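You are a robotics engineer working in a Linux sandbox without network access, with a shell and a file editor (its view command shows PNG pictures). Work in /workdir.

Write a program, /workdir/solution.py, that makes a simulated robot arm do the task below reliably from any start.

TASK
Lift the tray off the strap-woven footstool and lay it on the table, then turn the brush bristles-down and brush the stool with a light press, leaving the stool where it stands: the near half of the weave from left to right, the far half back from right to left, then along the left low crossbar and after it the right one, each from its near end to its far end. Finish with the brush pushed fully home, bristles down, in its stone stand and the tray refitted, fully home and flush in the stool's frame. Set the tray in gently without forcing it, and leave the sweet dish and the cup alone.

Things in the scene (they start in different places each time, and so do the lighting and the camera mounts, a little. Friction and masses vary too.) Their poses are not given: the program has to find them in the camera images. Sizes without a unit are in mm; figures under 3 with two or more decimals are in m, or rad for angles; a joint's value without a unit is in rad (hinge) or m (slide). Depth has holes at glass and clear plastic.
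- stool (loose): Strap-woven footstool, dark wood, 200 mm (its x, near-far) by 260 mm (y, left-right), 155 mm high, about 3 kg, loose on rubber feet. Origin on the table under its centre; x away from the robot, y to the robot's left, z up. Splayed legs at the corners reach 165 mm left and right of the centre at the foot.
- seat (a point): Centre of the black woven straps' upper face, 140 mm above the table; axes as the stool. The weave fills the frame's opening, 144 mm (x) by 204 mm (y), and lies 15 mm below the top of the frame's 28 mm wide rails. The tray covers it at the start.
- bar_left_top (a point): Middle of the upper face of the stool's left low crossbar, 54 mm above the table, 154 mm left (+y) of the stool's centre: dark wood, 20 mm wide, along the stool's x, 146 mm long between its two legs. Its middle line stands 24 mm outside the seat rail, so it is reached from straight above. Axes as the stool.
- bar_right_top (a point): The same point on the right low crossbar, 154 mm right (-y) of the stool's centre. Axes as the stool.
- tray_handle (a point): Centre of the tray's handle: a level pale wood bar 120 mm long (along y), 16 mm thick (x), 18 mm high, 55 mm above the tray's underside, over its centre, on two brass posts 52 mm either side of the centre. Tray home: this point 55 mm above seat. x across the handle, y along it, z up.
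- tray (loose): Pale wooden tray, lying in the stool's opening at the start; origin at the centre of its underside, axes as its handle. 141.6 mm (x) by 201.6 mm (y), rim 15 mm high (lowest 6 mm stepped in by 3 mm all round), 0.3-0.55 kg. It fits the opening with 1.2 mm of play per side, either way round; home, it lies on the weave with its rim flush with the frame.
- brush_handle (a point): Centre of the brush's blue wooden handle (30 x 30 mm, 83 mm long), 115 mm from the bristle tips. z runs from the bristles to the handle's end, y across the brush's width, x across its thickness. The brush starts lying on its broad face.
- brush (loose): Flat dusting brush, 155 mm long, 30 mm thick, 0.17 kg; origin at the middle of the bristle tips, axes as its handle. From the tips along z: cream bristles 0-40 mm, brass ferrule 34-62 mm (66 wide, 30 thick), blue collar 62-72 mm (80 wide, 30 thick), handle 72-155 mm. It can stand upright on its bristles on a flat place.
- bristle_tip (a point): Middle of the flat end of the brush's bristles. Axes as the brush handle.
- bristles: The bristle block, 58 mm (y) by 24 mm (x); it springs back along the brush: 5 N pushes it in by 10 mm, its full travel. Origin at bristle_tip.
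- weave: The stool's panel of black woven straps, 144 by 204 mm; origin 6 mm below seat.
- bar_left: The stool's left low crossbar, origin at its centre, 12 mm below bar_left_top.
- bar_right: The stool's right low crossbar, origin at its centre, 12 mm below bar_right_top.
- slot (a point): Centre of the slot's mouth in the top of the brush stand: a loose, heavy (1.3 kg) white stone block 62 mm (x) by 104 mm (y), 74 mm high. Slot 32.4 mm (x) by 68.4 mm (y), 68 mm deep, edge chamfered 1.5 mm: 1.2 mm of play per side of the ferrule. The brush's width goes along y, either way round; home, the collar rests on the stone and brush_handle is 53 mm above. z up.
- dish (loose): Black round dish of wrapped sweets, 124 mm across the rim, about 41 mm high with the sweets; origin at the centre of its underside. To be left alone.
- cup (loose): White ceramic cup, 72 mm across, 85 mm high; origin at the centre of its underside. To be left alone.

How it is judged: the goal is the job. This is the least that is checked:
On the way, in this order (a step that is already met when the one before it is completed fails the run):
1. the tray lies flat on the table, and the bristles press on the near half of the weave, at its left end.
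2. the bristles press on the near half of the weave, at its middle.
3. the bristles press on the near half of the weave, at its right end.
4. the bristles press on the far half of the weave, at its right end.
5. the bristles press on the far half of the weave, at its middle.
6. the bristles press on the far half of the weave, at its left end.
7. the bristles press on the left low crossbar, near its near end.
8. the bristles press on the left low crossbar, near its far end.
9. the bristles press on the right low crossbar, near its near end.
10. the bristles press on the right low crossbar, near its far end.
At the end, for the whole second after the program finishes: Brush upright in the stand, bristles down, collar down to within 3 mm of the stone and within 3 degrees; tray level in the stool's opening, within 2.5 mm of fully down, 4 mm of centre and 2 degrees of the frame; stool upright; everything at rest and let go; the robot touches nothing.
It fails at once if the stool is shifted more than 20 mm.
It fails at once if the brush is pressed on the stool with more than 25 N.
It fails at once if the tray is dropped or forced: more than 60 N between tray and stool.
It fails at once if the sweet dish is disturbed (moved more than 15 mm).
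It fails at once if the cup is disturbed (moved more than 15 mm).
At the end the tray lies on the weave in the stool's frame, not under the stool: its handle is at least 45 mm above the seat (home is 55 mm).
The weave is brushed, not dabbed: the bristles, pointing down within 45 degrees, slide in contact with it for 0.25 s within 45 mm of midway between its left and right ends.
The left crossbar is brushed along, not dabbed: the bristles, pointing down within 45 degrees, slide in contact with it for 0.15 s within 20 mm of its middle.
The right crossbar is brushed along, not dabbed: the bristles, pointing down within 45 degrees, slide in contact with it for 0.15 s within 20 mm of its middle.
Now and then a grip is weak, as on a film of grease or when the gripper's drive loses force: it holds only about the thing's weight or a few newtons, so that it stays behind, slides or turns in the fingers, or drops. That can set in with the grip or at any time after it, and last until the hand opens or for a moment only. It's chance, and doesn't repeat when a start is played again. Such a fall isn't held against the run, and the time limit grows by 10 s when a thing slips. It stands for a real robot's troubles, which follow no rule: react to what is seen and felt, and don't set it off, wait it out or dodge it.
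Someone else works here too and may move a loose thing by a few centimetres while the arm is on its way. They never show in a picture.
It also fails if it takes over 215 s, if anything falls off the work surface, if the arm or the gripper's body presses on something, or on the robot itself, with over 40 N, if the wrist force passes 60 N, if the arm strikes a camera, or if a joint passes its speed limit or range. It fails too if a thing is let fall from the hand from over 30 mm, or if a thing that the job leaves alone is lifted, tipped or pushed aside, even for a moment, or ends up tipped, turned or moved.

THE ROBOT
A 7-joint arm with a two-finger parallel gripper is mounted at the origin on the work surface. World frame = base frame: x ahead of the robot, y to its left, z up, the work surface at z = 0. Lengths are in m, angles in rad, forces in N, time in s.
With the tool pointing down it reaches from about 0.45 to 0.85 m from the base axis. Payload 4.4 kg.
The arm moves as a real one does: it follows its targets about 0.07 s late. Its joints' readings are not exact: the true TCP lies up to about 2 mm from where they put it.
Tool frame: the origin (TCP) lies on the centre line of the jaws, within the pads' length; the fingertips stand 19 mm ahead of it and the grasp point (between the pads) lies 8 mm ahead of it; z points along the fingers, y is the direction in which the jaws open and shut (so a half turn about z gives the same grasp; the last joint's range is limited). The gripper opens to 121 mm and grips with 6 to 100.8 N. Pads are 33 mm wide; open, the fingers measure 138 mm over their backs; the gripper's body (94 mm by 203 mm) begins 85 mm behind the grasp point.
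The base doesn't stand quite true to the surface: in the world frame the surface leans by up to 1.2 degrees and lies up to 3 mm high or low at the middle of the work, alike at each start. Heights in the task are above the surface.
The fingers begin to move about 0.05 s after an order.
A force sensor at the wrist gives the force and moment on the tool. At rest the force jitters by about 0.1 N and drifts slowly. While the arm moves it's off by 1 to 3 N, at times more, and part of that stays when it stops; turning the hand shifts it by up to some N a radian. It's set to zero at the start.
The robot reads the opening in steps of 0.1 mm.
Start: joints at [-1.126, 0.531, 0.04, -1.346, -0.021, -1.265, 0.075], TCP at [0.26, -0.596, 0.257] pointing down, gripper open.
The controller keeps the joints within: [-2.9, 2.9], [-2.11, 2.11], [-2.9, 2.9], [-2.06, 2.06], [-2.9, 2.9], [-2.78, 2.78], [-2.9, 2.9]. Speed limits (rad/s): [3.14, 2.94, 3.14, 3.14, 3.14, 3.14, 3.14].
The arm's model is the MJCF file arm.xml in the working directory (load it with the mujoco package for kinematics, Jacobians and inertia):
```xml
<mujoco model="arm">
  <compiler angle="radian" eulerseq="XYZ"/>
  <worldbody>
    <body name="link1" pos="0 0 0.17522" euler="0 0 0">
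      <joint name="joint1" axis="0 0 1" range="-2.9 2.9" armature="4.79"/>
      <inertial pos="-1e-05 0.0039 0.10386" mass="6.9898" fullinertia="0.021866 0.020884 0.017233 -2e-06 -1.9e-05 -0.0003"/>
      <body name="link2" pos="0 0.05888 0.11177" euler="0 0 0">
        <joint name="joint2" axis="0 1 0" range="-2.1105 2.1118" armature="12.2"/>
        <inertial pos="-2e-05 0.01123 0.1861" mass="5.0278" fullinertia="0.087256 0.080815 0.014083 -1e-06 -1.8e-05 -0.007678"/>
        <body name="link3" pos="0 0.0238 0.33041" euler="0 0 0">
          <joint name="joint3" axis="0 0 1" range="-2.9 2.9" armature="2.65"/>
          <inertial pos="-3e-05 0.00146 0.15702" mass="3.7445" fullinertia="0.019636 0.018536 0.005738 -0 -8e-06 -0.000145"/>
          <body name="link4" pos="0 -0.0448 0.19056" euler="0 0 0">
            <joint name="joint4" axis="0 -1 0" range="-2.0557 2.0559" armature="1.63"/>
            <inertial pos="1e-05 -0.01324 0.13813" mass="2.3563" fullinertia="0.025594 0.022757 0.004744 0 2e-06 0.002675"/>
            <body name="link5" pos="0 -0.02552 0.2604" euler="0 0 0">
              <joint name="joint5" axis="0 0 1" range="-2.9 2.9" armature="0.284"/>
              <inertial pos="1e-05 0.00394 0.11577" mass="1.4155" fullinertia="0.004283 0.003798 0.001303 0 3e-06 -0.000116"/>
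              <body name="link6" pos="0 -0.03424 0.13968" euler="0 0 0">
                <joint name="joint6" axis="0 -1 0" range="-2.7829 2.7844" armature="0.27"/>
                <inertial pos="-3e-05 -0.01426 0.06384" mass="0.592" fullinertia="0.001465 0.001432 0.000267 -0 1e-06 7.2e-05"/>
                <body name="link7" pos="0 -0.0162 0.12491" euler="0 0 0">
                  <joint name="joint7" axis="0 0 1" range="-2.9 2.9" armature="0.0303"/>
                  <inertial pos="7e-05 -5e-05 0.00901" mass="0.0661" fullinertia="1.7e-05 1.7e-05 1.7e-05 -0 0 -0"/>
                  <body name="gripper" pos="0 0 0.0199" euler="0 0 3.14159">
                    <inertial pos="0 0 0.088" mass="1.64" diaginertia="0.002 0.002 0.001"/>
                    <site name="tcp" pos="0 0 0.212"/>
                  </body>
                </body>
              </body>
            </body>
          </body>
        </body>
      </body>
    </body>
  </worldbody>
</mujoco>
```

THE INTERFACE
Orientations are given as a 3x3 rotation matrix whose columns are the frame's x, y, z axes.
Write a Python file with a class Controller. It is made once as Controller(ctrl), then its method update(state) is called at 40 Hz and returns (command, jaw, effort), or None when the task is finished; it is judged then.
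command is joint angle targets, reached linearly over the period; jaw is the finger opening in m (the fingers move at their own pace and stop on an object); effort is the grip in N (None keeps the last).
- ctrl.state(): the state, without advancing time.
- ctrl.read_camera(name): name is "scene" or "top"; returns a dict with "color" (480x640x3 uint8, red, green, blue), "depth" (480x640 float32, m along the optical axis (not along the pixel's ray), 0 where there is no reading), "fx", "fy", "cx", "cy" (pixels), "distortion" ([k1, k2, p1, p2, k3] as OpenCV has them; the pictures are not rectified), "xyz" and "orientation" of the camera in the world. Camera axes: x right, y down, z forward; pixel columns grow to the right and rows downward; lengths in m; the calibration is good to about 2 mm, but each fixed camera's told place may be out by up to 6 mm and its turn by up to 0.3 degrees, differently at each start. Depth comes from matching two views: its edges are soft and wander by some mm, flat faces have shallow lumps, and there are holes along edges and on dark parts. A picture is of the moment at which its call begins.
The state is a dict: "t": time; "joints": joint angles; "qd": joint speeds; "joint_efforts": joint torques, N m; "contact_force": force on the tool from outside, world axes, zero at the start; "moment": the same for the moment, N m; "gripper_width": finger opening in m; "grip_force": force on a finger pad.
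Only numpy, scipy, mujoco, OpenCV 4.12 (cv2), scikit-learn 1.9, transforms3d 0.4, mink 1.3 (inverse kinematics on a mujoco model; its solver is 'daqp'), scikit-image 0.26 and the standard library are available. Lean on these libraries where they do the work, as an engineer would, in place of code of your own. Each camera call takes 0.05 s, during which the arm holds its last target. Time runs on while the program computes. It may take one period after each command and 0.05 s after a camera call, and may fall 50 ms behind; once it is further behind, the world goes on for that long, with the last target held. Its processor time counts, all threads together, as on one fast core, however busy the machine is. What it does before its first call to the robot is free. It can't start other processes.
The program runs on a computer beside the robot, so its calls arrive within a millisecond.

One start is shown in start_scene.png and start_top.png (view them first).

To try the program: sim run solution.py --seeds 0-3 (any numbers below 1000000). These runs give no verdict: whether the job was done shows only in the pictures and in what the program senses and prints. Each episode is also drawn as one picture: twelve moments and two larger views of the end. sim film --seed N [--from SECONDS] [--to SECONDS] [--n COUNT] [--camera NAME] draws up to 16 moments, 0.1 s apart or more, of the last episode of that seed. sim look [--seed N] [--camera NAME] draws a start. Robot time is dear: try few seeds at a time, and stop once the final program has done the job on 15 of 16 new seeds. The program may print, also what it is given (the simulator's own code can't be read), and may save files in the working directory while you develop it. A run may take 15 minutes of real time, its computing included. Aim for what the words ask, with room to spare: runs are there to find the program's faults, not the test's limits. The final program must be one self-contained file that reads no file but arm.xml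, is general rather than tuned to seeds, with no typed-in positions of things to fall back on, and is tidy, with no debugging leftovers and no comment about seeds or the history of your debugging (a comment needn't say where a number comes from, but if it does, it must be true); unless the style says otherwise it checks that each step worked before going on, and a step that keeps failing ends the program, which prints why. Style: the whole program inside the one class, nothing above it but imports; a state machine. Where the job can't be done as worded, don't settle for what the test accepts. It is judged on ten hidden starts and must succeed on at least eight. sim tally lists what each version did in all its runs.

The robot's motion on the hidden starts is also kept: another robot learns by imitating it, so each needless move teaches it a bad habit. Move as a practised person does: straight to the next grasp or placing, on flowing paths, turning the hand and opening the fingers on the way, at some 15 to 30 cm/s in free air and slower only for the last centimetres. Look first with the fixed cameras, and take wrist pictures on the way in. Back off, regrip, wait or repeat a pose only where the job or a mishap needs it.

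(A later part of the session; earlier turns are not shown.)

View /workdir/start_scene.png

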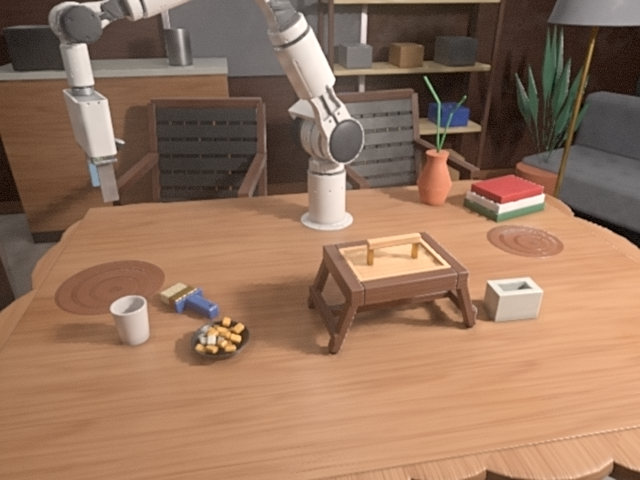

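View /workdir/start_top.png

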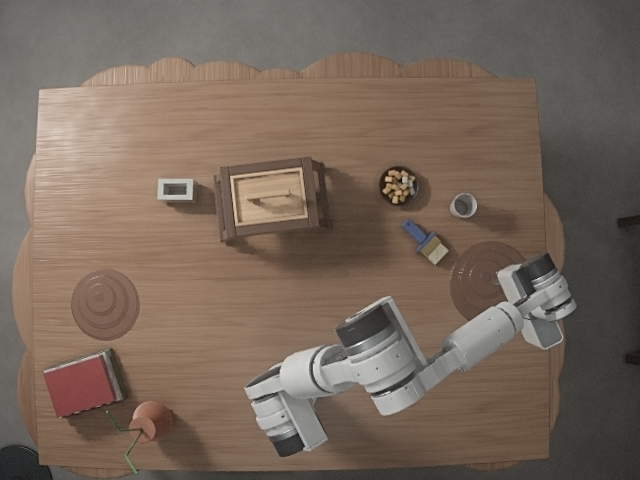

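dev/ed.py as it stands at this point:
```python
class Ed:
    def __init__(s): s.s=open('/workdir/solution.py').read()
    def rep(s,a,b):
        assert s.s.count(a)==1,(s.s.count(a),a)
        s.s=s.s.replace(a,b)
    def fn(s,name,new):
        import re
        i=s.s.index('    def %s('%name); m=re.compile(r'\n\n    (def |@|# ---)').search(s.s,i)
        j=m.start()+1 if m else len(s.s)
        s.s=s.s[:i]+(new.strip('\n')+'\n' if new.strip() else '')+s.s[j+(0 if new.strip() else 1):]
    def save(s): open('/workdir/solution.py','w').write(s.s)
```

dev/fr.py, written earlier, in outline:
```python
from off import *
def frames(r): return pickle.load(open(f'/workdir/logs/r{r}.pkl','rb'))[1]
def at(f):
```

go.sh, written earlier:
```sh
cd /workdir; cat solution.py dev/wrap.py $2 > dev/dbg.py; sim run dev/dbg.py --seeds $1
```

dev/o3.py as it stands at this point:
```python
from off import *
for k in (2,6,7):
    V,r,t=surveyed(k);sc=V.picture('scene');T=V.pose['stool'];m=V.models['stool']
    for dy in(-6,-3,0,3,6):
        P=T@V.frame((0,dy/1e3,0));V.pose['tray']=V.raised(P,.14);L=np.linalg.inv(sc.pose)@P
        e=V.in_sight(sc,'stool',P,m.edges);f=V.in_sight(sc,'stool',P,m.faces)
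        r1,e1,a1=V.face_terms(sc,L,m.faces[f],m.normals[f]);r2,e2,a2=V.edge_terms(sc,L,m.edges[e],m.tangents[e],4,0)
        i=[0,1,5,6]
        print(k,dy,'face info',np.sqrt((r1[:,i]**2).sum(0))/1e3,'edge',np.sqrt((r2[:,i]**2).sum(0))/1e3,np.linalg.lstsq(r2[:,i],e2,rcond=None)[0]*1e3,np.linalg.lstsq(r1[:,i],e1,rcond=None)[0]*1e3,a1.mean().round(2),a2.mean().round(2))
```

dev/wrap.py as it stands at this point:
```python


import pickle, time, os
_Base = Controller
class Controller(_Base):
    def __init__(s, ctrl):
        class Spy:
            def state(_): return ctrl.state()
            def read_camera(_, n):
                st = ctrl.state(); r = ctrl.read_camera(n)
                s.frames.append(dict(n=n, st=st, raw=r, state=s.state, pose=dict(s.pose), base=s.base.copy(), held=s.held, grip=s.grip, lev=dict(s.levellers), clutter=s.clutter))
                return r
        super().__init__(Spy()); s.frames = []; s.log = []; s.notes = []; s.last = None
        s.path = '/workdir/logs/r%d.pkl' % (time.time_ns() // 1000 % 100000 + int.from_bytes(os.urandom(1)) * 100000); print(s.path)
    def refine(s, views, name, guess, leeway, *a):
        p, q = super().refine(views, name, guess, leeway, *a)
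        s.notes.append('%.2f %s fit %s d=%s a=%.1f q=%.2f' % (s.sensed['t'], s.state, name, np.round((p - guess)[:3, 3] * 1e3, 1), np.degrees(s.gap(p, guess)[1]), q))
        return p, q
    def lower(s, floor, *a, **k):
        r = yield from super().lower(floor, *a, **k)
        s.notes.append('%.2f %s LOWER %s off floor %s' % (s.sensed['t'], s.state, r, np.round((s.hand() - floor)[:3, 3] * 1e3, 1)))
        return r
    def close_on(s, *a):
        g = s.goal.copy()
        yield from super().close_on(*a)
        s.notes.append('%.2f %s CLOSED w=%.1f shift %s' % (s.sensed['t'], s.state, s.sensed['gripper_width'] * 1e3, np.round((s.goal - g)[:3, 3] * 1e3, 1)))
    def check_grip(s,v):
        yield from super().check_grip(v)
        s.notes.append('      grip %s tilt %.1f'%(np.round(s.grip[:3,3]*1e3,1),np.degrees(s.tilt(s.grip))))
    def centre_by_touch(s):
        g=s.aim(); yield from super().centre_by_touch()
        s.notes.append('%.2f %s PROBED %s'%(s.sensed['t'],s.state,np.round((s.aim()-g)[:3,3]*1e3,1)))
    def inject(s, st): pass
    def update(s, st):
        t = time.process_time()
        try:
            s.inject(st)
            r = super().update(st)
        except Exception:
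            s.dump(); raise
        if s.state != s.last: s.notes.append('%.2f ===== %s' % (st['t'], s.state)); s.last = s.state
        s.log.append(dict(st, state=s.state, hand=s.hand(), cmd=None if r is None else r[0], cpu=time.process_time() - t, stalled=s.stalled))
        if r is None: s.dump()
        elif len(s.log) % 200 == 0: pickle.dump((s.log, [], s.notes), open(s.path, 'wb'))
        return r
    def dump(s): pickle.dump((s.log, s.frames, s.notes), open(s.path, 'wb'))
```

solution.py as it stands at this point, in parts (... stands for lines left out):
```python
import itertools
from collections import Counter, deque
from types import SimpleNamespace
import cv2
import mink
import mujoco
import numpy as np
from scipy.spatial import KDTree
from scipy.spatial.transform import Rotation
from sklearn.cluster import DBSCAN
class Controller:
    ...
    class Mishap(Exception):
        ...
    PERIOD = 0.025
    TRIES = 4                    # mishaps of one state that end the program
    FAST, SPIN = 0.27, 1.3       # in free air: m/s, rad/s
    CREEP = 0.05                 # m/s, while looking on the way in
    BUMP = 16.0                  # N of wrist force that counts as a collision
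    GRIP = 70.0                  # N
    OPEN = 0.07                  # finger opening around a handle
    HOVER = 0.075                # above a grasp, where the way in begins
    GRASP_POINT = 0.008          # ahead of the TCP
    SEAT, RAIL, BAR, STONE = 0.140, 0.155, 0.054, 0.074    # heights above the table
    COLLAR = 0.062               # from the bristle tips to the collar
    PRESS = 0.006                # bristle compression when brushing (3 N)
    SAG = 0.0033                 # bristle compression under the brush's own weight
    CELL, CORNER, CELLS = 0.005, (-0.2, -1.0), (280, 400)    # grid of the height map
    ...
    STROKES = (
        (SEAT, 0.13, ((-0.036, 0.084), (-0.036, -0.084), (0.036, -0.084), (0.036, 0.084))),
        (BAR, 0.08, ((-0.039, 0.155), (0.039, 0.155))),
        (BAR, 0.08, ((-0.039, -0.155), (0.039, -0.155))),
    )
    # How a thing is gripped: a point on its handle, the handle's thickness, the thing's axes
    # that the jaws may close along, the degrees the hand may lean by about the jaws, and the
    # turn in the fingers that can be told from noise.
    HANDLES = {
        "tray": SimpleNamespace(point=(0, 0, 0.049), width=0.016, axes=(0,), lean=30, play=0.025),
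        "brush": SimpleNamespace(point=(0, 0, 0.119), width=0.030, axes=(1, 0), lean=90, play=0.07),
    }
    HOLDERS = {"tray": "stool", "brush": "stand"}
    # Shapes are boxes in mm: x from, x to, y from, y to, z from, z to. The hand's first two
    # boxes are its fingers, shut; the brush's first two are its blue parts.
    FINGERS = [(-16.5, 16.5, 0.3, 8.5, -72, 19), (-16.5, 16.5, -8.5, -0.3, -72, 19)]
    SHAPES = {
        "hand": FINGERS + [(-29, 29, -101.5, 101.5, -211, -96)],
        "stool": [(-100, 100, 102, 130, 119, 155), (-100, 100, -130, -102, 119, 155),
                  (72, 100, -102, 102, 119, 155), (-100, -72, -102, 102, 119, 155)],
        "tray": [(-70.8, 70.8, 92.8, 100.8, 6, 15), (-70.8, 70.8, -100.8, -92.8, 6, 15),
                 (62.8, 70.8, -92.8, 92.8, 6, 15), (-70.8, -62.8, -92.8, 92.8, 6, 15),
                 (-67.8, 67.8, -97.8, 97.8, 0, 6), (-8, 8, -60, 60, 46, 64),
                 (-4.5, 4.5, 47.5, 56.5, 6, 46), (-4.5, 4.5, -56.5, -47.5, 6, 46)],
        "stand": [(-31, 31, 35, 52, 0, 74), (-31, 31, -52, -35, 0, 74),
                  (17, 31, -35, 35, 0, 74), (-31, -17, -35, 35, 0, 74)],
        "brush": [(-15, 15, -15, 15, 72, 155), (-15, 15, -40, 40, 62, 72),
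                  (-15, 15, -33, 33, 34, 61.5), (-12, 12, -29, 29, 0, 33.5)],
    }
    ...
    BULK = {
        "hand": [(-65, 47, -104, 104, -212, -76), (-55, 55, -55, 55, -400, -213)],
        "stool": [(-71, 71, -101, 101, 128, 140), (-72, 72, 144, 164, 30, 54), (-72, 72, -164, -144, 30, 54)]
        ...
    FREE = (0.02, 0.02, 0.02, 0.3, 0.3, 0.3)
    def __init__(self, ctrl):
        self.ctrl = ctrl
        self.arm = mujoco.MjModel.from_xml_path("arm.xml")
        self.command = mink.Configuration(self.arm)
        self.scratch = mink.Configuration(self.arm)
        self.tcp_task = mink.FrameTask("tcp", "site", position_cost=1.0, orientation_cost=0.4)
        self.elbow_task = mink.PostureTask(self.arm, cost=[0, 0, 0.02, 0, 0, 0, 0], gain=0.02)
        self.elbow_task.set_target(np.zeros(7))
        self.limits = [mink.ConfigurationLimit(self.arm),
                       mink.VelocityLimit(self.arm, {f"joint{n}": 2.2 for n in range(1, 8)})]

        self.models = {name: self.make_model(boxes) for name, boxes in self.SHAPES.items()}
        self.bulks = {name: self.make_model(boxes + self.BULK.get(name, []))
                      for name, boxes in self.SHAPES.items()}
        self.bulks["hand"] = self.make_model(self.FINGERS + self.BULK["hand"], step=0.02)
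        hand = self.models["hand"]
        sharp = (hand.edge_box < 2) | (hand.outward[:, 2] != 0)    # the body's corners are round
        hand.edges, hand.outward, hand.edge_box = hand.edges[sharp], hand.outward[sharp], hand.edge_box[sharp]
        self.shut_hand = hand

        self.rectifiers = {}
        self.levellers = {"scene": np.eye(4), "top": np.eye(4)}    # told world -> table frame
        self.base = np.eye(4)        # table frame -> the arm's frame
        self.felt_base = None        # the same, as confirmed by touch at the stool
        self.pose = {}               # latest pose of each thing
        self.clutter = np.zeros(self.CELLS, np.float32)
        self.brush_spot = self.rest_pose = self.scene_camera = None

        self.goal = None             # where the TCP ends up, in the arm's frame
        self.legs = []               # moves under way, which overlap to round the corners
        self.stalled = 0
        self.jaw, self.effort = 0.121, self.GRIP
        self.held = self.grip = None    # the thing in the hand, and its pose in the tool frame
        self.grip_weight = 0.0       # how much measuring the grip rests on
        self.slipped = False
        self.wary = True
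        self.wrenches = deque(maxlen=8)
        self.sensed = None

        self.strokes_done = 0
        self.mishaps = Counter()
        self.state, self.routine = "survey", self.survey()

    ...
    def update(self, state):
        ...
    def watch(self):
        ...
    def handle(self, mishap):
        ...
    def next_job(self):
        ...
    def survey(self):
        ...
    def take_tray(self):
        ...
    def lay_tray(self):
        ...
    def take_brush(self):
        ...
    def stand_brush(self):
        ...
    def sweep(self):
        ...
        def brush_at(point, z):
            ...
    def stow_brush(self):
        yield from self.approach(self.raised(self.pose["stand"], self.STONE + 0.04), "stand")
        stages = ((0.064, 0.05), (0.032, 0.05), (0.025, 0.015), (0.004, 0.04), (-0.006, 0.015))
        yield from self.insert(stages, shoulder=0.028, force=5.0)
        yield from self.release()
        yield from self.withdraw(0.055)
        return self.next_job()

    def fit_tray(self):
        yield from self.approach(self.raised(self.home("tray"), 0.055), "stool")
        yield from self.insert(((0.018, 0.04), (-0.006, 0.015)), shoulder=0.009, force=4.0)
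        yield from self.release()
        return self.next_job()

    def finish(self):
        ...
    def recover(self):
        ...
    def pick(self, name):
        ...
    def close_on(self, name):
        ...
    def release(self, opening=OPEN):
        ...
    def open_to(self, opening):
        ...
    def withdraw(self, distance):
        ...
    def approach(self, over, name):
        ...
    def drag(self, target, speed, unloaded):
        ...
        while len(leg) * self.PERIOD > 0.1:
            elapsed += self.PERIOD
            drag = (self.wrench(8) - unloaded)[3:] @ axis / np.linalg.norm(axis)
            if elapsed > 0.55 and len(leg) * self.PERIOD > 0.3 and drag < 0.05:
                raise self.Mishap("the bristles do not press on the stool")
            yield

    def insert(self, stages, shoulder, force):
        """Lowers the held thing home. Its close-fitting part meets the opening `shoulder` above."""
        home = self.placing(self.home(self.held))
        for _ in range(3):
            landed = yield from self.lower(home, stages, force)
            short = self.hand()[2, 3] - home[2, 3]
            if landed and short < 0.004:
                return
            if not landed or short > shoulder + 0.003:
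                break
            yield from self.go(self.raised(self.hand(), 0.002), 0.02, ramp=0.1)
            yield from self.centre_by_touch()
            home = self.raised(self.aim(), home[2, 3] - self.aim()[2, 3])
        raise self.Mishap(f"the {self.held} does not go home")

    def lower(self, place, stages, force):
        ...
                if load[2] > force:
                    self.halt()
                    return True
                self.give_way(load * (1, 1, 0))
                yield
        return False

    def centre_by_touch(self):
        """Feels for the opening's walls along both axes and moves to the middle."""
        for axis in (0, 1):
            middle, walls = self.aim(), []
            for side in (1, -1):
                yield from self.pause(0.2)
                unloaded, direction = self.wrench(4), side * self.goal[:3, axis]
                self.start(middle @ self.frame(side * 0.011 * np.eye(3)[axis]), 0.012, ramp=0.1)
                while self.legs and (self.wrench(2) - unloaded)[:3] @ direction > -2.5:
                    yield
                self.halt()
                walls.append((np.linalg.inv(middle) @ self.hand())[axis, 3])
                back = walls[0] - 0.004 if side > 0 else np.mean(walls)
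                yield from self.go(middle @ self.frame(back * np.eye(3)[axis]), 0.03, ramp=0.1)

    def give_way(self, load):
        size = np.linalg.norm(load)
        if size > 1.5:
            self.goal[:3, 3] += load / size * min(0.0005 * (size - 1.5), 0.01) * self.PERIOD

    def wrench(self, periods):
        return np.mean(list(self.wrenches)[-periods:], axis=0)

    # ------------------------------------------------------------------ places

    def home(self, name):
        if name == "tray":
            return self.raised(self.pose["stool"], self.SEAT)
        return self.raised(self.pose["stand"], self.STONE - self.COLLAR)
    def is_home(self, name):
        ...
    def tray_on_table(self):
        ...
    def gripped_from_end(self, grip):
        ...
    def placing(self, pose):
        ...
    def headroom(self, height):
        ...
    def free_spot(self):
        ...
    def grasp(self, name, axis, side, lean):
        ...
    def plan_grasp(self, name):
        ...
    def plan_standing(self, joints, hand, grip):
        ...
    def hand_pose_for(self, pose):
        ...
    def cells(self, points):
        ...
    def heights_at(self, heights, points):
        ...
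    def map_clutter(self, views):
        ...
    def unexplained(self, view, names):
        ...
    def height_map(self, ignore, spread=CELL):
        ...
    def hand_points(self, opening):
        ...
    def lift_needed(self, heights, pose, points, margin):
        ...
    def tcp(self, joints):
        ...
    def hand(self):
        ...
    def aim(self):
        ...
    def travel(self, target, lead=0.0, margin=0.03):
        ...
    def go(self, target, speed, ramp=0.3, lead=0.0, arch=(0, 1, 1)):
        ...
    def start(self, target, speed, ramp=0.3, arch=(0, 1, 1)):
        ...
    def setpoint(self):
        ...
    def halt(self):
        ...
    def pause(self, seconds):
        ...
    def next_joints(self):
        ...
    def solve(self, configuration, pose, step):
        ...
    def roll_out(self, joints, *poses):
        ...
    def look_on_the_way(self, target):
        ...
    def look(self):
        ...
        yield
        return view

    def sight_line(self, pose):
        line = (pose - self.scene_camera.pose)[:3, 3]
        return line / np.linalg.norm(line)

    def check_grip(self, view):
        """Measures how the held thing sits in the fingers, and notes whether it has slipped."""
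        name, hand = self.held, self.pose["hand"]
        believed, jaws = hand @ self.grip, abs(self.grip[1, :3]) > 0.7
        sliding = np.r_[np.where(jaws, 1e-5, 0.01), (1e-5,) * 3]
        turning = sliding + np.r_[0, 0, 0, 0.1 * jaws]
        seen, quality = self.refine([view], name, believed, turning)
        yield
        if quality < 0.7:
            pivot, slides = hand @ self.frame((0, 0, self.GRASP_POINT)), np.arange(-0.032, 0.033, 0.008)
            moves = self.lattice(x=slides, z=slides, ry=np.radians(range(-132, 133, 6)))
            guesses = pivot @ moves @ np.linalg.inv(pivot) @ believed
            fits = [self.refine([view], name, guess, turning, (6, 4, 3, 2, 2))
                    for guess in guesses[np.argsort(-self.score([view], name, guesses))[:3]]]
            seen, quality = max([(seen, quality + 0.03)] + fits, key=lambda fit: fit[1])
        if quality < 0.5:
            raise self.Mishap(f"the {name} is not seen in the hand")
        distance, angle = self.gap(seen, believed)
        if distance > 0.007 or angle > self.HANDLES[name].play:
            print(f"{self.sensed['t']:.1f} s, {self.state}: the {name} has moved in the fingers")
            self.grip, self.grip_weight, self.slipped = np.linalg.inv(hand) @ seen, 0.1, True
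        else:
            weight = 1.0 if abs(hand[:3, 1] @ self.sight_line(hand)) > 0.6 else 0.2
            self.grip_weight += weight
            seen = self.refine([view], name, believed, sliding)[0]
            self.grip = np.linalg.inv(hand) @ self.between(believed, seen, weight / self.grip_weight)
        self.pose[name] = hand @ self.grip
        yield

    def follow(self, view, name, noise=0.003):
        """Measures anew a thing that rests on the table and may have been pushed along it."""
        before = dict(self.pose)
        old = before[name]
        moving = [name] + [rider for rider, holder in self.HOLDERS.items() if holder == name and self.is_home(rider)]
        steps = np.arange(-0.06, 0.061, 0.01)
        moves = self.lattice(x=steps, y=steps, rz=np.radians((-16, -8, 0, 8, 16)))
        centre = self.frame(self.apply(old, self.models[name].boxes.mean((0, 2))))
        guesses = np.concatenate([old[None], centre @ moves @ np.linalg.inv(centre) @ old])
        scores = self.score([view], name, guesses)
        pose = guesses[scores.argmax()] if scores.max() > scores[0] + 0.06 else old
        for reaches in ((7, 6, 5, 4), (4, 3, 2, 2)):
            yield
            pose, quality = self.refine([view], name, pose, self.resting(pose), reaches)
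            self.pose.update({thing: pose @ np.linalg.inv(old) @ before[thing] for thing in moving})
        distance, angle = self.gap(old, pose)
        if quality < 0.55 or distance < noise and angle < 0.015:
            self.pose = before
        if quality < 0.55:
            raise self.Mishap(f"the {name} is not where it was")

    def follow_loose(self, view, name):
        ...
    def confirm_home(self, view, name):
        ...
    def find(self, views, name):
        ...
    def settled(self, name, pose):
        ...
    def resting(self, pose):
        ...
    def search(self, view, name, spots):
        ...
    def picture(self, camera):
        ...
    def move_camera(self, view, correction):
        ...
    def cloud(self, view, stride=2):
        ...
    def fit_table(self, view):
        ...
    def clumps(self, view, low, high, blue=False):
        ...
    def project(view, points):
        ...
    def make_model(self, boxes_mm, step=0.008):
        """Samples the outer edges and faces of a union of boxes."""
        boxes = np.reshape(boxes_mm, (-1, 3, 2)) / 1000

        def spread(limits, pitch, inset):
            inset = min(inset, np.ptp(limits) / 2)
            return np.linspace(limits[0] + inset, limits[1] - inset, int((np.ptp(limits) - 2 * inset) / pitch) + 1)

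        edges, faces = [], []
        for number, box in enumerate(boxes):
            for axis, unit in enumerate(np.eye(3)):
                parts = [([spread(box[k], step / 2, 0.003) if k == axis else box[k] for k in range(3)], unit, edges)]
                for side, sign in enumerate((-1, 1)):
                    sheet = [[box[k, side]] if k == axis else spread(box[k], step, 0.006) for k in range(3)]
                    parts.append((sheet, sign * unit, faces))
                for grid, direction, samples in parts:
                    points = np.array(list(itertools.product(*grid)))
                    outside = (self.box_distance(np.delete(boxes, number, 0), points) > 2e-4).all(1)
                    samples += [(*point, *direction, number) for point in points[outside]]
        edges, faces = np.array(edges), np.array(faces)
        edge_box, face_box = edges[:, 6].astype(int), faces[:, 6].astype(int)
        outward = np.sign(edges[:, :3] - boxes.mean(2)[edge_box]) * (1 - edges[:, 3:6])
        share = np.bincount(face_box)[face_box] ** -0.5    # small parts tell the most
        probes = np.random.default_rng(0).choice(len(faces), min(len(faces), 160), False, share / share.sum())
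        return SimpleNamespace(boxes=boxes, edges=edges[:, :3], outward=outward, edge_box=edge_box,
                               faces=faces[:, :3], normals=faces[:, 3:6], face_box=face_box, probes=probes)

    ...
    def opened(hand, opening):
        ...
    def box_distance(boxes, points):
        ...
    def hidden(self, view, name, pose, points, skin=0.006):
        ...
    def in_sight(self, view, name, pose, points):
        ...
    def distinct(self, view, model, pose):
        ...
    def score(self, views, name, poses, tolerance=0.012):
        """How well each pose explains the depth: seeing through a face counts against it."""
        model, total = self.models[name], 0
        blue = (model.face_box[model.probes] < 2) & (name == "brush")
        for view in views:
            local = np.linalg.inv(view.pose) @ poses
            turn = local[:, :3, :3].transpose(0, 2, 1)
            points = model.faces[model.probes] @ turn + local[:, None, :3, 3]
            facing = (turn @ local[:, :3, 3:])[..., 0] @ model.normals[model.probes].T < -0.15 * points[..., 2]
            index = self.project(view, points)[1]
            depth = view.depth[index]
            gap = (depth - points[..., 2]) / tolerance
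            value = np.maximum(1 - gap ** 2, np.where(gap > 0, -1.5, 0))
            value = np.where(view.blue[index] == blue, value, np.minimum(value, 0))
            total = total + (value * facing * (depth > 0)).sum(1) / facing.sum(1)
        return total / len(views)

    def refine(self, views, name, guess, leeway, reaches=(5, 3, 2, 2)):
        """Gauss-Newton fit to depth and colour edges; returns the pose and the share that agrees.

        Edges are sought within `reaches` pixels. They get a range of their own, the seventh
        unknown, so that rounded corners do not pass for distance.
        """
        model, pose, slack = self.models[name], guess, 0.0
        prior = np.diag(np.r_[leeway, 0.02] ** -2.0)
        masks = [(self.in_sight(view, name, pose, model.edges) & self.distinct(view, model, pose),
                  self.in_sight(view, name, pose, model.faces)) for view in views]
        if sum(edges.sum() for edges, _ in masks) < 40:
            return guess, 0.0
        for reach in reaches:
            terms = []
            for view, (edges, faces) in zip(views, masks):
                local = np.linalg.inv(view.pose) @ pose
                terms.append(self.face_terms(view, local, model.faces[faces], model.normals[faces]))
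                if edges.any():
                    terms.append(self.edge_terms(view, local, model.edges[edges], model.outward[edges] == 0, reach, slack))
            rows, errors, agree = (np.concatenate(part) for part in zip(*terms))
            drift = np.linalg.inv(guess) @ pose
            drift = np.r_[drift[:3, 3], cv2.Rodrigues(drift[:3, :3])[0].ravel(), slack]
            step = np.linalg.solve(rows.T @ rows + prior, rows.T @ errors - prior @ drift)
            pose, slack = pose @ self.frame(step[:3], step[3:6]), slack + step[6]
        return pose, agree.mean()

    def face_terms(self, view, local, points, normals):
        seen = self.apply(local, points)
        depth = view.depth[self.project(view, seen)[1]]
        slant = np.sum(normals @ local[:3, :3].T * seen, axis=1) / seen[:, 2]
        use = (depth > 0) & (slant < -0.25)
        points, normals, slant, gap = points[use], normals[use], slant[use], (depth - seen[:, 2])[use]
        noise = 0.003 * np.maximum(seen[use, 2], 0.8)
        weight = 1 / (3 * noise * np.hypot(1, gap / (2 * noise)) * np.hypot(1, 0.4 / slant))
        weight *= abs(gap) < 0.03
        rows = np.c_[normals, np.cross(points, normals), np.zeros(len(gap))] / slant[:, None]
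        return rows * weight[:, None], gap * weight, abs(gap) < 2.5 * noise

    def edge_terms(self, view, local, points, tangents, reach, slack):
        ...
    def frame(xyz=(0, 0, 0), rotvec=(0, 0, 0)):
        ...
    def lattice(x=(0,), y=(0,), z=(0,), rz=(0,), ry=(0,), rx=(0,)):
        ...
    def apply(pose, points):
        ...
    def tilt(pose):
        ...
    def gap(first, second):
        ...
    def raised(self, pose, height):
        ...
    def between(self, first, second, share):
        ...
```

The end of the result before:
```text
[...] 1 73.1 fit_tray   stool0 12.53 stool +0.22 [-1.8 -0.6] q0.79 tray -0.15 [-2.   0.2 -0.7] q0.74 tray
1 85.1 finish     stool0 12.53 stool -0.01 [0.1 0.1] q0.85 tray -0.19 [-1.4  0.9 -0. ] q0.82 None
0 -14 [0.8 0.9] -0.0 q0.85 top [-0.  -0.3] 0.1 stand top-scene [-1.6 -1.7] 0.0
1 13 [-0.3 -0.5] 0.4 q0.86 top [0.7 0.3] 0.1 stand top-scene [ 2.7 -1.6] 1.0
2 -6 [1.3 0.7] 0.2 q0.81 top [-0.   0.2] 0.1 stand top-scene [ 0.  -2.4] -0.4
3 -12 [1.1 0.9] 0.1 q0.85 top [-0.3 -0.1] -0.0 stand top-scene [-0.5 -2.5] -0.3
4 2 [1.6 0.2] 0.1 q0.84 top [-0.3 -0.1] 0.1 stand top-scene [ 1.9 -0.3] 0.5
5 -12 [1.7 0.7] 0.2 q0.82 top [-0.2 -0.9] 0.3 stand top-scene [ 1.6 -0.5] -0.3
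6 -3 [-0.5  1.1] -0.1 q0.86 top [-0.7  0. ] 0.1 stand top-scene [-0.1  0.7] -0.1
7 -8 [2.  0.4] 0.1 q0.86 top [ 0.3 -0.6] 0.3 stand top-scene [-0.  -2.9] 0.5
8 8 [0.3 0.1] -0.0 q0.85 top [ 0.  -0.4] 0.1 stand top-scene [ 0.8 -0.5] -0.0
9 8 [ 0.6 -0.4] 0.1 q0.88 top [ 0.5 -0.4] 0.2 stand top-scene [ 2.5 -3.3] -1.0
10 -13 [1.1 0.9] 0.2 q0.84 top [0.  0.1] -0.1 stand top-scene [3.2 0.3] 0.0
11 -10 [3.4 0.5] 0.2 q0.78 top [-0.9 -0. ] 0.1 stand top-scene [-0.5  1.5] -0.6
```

```bash
cd /workdir/dev; python - <<'E'
from ed import Ed
e=Ed()
e.rep("(-29, 29, -101.5, 101.5, -211, -96)","(-29, 29, -99.5, 99.5, -210, -96)")
e.rep('''        self.slipped = False
        self.wary''','''        self.twists = []             # the tray's heading as seen, less as the joints have it
        self.slipped = False
        self.wary''')
e.rep('''yield from self.insert(stages, shoulder=0.028, force=5.0)''','''yield from self.insert(self.home("brush"), stages, shoulder=0.028, force=5.0)''')
e.rep('''        yield from self.insert(((0.018, 0.04), (-0.006, 0.015)), shoulder=0.009, force=4.0)''','''        home = self.home("tray") @ self.frame(rotvec=(0, 0, -np.mean(self.twists or 0)))
        yield from self.insert(home, ((0.018, 0.04), (-0.006, 0.015)), shoulder=0.009, force=4.0)''')
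e.rep('''    def insert(self, stages, shoulder, force):''','''    def insert(self, seat, stages, shoulder, force):''')
e.rep("home = self.placing(self.home(self.held))","home = self.placing(seat)")
e.fn('centre_by_touch','''
    def centre_by_touch(self):
        """Feels for the opening's four walls, moves to the middle and turns square to them."""
        levers = []
        for axis, unit in enumerate(np.eye(3)[:2]):
            middle, walls = self.aim(), []
            for side in (1, -1):
                yield from self.pause(0.15)
                unloaded, push = self.wrench(3), 0.0
                self.start(middle @ self.frame(side * 0.011 * unit), 0.012, ramp=0.1)
                while self.legs and push < 2.5:
                    yield
                    load = self.wrench(2) - unloaded
                    push = -side * load[:3] @ self.goal[:3, axis]
                self.halt()
                levers.append(load[5] / max(push, 2.5))
                walls.append((np.linalg.inv(middle) @ self.hand())[axis, 3])
                back = walls[0] - 0.005 if side > 0 else np.mean(walls)
                yield from self.go(middle @ self.frame(back * unit), 0.03, ramp=0.1)
        # A thing that is askew meets the walls with its corners, which twists the wrist.
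        corner = self.models[self.held].boxes[:, 1].max()
        turn = 0.0009 * np.clip(np.mean(levers) / corner, -1, 1) / corner
        yield from self.go(self.aim() @ self.frame(rotvec=turn * self.aim()[2, :3]), 0.03, ramp=0.15)
''')
e.rep("if quality < 0.7:\n            pivot","if quality < 0.66:\n            pivot")
e.rep("seen, quality = max([(seen, quality + 0.03)] + fits, key=lambda fit: fit[1])","seen, quality = max([fit for fit in fits if fit[1] > quality + 0.07] + [(seen, quality)], key=lambda fit: fit[1])")
e.rep('''        self.pose[name] = hand @ self.grip
        yield
''','''        self.pose[name] = hand @ self.grip
        yield
        if name == "tray" and self.tilt(self.pose[name]) < 0.05:
            seen = self.refine([view], name, self.pose[name], (0.01, 0.01, 0.01, 1e-5, 1e-5, 0.02), (3, 2, 2))[0]
            self.twists.append(np.clip((np.linalg.inv(self.pose[name]) @ seen)[1, 0], -0.012, 0.012))
''')
e.rep('''        distance, angle = self.gap(old, pose)
''','''        if moving == ["stool", "tray"]:    # the pale tray shows the opening's heading best
            leeway = (1e-5, 0.002, 0.002, 1e-5, 1e-5, 0.02)
            tray = self.refine([view], "tray", self.home("tray"), leeway, (3, 2, 2))[0]
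            pose = self.pose["stool"] = self.raised(tray, -tray[2, 3])
            self.pose["tray"] = self.home("tray")
        distance, angle = self.gap(old, pose)
''')
e.save()
E
cat > o9.py <<'E'
from fr import *
import io,contextlib
rng=np.random.default_rng(1)
for r in sys.argv[1:]:
  for f in [f for f in frames(r) if f['n']=='scene' and f['held']][:7]:
    V=at(f);view=run(V.look());V.grip_weight=.1;run(V.check_grip(view));G=V.grip.copy();out=[]
    for i in range(10):
        pv=V.frame((0,0,.008));a=rng.uniform(-1,1)*(.15 if i<5 else 1.2)*(1 if V.held=='brush' else .3)
        V.grip=pv@V.frame((rng.uniform(-.006,.006),0,rng.uniform(-.02,.005)),(0,a,0))@np.linalg.inv(pv)@G;V.grip_weight=.1;V.slipped=False
        try:
            with contextlib.redirect_stdout(io.StringIO()): run(V.check_grip(view))
            d,an=V.gap(V.grip,G);out.append('%4.1f/%3.1f%s'%(d*1e3,np.degrees(an),'*' if V.slipped else ' '))
        except V.Mishap: out.append('   lost  ')
    print('%-11s'%f['state'],*out)
E
python o9.py 0 1
```

```text
lay_tray     0.0/0.3*  0.0/0.1*  2.4/1.7   3.0/2.4   0.1/0.2*  0.0/0.2*  0.3/0.6*  0.2/0.5*  0.1/0.3*  0.1/0.4*
stand_brush  1.0/2.5*  1.2/0.9*  3.9/4.9*  1.9/2.9*  2.2/1.6   3.5/1.3   1.0/2.5*  1.0/2.6*  0.9/2.4*  1.0/2.0*
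sweep        5.6/0.3*  1.3/1.7*  5.5/4.9   1.2/1.5*  0.9/1.2* 214.2/177.1*  1.6/1.8*  0.6/0.2*  1.3/1.6*  1.4/1.8*
sweep        0.9/0.5*  1.0/0.6*  0.8/0.3*  0.3/0.4*  1.0/0.5*  1.2/3.9*  8.1/4.0*  1.2/3.9* 18.3/4.1*  1.0/0.5*
sweep        2.5/1.5   1.3/1.0*  2.6/3.1*  4.4/0.9*  3.7/1.9*  1.2/0.9*  6.5/1.0*  9.5/1.1*  1.4/1.0*  1.4/1.0*
stow_brush   4.0/3.1*  7.7/6.0   4.0/3.2*  3.0/2.9*  5.1/2.2   4.1/3.3*  3.9/3.1*  3.5/2.9*  4.2/3.3*  3.9/3.1*
fit_tray     0.1/0.2*  0.3/0.1*  0.1/0.0*  1.0/0.5   0.2/0.3*  0.2/0.3*  0.5/0.1*  0.1/0.2*  0.5/0.4*  0.1/0.1*
lay_tray     1.2/0.1*  1.9/1.4   5.3/0.7*  2.2/0.4   0.6/0.3*  0.6/0.3*  0.6/0.3*  3.1/1.5   0.7/0.4*  0.6/0.4*
stand_brush  0.7/1.3*  0.5/1.8*  1.2/1.0*  0.7/1.3*  0.9/1.2*  0.6/1.8*  0.5/2.0*  0.6/1.9*  0.6/1.3*  0.5/1.5*
sweep        0.8/0.8*  0.8/0.9*  1.0/1.2*  0.8/0.8*  0.8/0.9*  0.8/0.8*  0.8/0.7*  0.8/1.0*  0.8/0.8*  1.7/2.3*
sweep        1.6/1.6*  0.7/0.0   0.4/0.8*  2.6/2.0*  1.8/2.2*  1.3/1.4*  1.3/1.4*  1.3/1.5*  1.4/1.6*  1.7/2.0*
sweep        1.0/1.1*  0.6/0.9*  4.1/4.2   1.2/0.8*  0.6/0.5*  0.8/1.1*  1.1/1.2*  0.2/0.9* 218.9/178.6*  0.9/1.0*
stow_brush   2.2/1.4*  2.5/1.3*  1.8/1.0*  3.9/2.3   1.8/1.0*  2.0/1.1*  1.9/1.0*  1.9/1.1*  1.9/1.0*  2.2/1.4*
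fit_tray     0.3/0.0*  0.3/0.2*  0.4/0.2*  3.9/1.1   0.5/0.8   0.0/0.1*  0.2/0.0*  0.2/0.0*  0.2/0.0*  0.1/0.0*
```

```bash
cd /workdir/dev; python - <<'E'
from ed import Ed
e=Ed()
e.rep("terms.append(self.face_terms(view, local, model.faces[faces], model.normals[faces]))","terms.append(self.face_terms(view, local, model.faces[faces], model.normals[faces], model.blue[faces]))")
e.rep('''    def face_terms(self, view, local, points, normals):
        seen = self.apply(local, points)
        depth = view.depth[self.project(view, seen)[1]]
''','''    def face_terms(self, view, local, points, normals, blue):
        seen = self.apply(local, points)
        index = self.project(view, seen)[1]
        depth = view.depth[index]
''')
e.rep("gap * weight, abs(gap) < 2.5 * noise","gap * weight, (abs(gap) < 2.5 * noise) & (view.blue[index] == blue)[use]")
e.rep('''        blue = (model.face_box[model.probes] < 2) & (name == "brush")
''','')
e.rep("view.blue[index] == blue, value","view.blue[index] == model.blue[model.probes], value")
e.rep("face_box=face_box, probes=probes)","face_box=face_box, probes=probes,\n                               blue=np.zeros(len(faces), bool))")
e.rep('''        hand = self.models["hand"]
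''','''        self.models["brush"].blue = self.models["brush"].face_box < 2
        hand = self.models["hand"]
''')
e.fn('check_grip','''
    def check_grip(self, view):
        """Measures how the held thing sits in the fingers, and notes whether it has slipped."""
        name, hand = self.held, self.pose["hand"]
        believed, jaws = hand @ self.grip, abs(self.grip[1, :3]) > 0.7
        sliding = np.r_[np.where(jaws, 1e-5, 0.01), (1e-5,) * 3]
        turning = sliding + np.r_[0, 0, 0, 0.1 * jaws]
        slid, quality = self.refine([view], name, believed, sliding)
        fits = [self.refine([view], name, believed, turning)]
        yield
        if max(quality, fits[0][1]) < 0.66:
            pivot, slides = hand @ self.frame((0, 0, self.GRASP_POINT)), np.arange(-0.032, 0.033, 0.008)
            moves = self.lattice(x=slides, z=slides, ry=np.radians(range(-132, 133, 6)))
            guesses = pivot @ moves @ np.linalg.inv(pivot) @ believed
            fits += [self.refine([view], name, guess, turning, (6, 4, 3, 2, 2))
                     for guess in guesses[np.argsort(-self.score([view], name, guesses))[:3]]]
        turned, turned_quality = max(fits, key=lambda fit: fit[1])
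        if max(quality, turned_quality) < 0.5:
            raise self.Mishap(f"the {name} is not seen in the hand")
        distance, angle = self.gap(turned, believed)
        if (self.gap(slid, believed)[0] > 0.007
                or turned_quality > quality + 0.04 and (distance > 0.007 or angle > self.HANDLES[name].play)):
            print(f"{self.sensed['t']:.1f} s, {self.state}: the {name} has moved in the fingers")
            self.grip, self.grip_weight, self.slipped = np.linalg.inv(hand) @ turned, 0.1, True
        else:
            weight = 1.0 if abs(hand[:3, 1] @ self.sight_line(hand)) > 0.6 else 0.2
            self.grip_weight += weight
            self.grip = np.linalg.inv(hand) @ self.between(believed, slid, weight / self.grip_weight)
        self.pose[name] = hand @ self.grip
        yield
        if name == "tray" and self.tilt(self.pose[name]) < 0.05:
            seen = self.refine([view], name, self.pose[name], (0.01, 0.01, 0.01, 1e-5, 1e-5, 0.02), (3, 2, 2))[0]
            self.twists.append(np.clip((np.linalg.inv(self.pose[name]) @ seen)[1, 0], -0.012, 0.012))
''')
e.rep("lean=30, play=0.025","lean=30, play=0.02");e.rep("lean=90, play=0.07","lean=90, play=0.06")
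e.save()
E
sed -i 's/V.face_terms(sc,L,m.faces\[f\],m.normals\[f\])/0/' o3.py
python o9.py 0 1; sed -i "s#    def centre_by_touch(s):#    def release(s,*a):\n        s.notes.append('      twists %s'%np.round(np.degrees(s.twists),2)); yield from super().release(*a)\n    def centre_by_touch(s):#" wrap.py; bash go.sh 2-5
```

```text
lay_tray     0.0/0.3*  0.0/0.1*  0.1/0.3*  3.0/2.4   0.1/0.2*  0.0/0.2*  0.3/0.6*  0.2/0.5*  0.1/0.3*  0.1/0.4*
stand_brush  1.0/2.5*  1.4/3.0*  0.9/2.3*  0.9/1.4*  2.4/4.4*  3.5/1.3   1.0/2.5*  1.0/2.6*  0.9/2.4*  1.0/2.0*
sweep        1.4/1.8*  1.3/1.7*  5.5/4.9   1.2/1.5*  0.9/1.2* 214.2/177.1*  1.6/1.8*  1.6/1.9*  1.3/1.6*  1.4/1.8*
sweep        0.9/0.5*  1.0/0.6*  0.8/0.3*  0.3/0.4*  1.0/0.5*  1.2/3.9*  8.1/4.0*  1.2/3.9* 18.3/4.1*  1.0/0.5*
sweep        2.5/1.5   1.9/1.3*  2.6/3.1*  2.5/2.4*  3.7/1.9*  1.2/0.9*  6.5/1.0*  1.2/0.9*  1.4/1.0*  1.4/1.0*
stow_brush   4.0/3.1*  7.7/6.0   4.0/3.2*  3.8/3.0*  4.2/3.2*  4.1/3.3*  3.9/3.1*  3.5/2.9*  4.2/3.3*  3.9/3.1*
fit_tray     0.1/0.2*  0.3/0.1*  0.1/0.0*  1.0/0.5   0.2/0.3*  0.2/0.3*  0.5/0.1*  0.1/0.2*  0.5/0.4*  0.1/0.1*
lay_tray     1.2/0.1*  1.9/1.4   5.3/0.7*  2.2/0.4   0.6/0.3*  0.6/0.3*  0.6/0.3*  3.1/1.5   0.7/0.4*  0.6/0.4*
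stand_brush  0.7/1.3*  0.5/1.8*  1.2/1.0*  0.7/1.3*  0.9/1.2*  0.6/1.8*  0.4/1.7*  0.6/1.9*  0.6/1.3*  0.5/1.5*
sweep        0.9/1.2*  0.8/0.9*  1.4/1.8*  0.9/1.1*  0.9/1.0*  0.8/0.8*  0.8/0.7*  0.8/1.0*  1.2/1.5*  1.7/2.3*
sweep        1.6/1.6*  0.7/0.0   0.4/0.8*  2.6/2.0*  1.8/2.2*  2.3/2.7*  2.0/2.3*  1.3/1.5*  1.4/1.6*  1.7/2.0*
sweep        1.0/1.1*  0.6/0.9*  4.1/4.2   1.2/0.8*  0.6/0.5*  0.8/1.1*  1.1/1.2*  0.2/0.9*    lost    0.3/1.2*
stow_brush   2.2/1.4*  2.5/1.3*  1.8/1.0*  3.9/2.3   1.8/1.0*  2.0/1.1*  1.9/1.0*  1.9/1.1*  1.9/1.0*  2.2/1.4*
fit_tray     0.3/0.0*  0.3/0.2*  0.4/0.2*  3.9/1.1   0.5/0.8   0.0/0.1*  0.2/0.0*  0.2/0.0*  0.2/0.0*  0.1/0.0*
seed 2: ran (51.4 s, 0.28 s of it while the program computed)
  peaks (forces smoothed over 0.04 s; joint_speed as a share of its limit): {'wrist_N': 13.85, 'joint_speed': 0.53}; upsets: ['brush was moved 19 mm at 11.3 s']
  printed:
    /workdir/logs/r11355537.pkl
    Done after 50.1 s.
seed 3: ran (72.91 s, 1.41 s of it while the program computed)
  peaks (forces smoothed over 0.04 s; joint_speed as a share of its limit): {'wrist_N': 15.17, 'joint_speed': 0.51}; upsets: ['brush was moved 25 mm at 1.0 s']
  printed:
    /workdir/logs/r8521858.pkl
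    27.6 s, sweep: the brush has moved in the fingers
    27.7 s, sweep: the brush needs a fresh grip
    28.3 s, recover: the brush has moved in the fingers
    29.7 s, stand_brush: the brush has moved in the fingers
    34.0 s, sweep: the brush has moved in the fingers
    34.0 s, sweep: the brush needs a fresh grip
    37.3 s, stand_brush: the brush did not stay standing
    Done after 71.6 s.
seed 4: ran (70.48 s, 3.18 s of it while the program computed)
  peaks (forces smoothed over 0.04 s; joint_speed as a share of its limit): {'wrist_N': 10.58, 'joint_speed': 0.48}
  printed:
    /workdir/logs/r17133940.pkl
    31.9 s, sweep: the brush has moved in the fingers
    32.0 s, sweep: the brush needs a fresh grip
    32.6 s, recover: the brush has moved in the fingers
    43.2 s, stow_brush: the brush has moved in the fingers
    43.2 s, stow_brush: the brush needs a fresh grip
    46.2 s, stand_brush: the brush has moved in the fingers
    46.9 s, stand_brush: the brush has moved in the fingers
    56.6 s, take_tray: the brush is not home
    58.4 s, recover: the brush is not to be seen
    63.6 s, recover: the brush is not to be seen
    66.3 s, recover: the brush is not to be seen
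    69.0 s, recover: the brush is not to be seen
    Giving up: recover failed 4 times, last because the brush is not to be seen.
seed 5: ran (50.78 s, 0.47 s of it while the program computed)
  peaks (forces smoothed over 0.04 s; joint_speed as a share of its limit): {'wrist_N': 12.37, 'joint_speed': 0.55}
  printed:
    /workdir/logs/r7070513.pkl
    15.6 s, stand_brush: the brush has moved in the fingers
    Done after 49.4 s.
seed 2 drawn, picture: /workdir/pics/film_20_2.png
seed 3 drawn, picture: /workdir/pics/film_20_3.png
seed 4 drawn, picture: /workdir/pics/film_20_4.png
seed 5 drawn, picture: /workdir/pics/film_20_5.png
4 run
```

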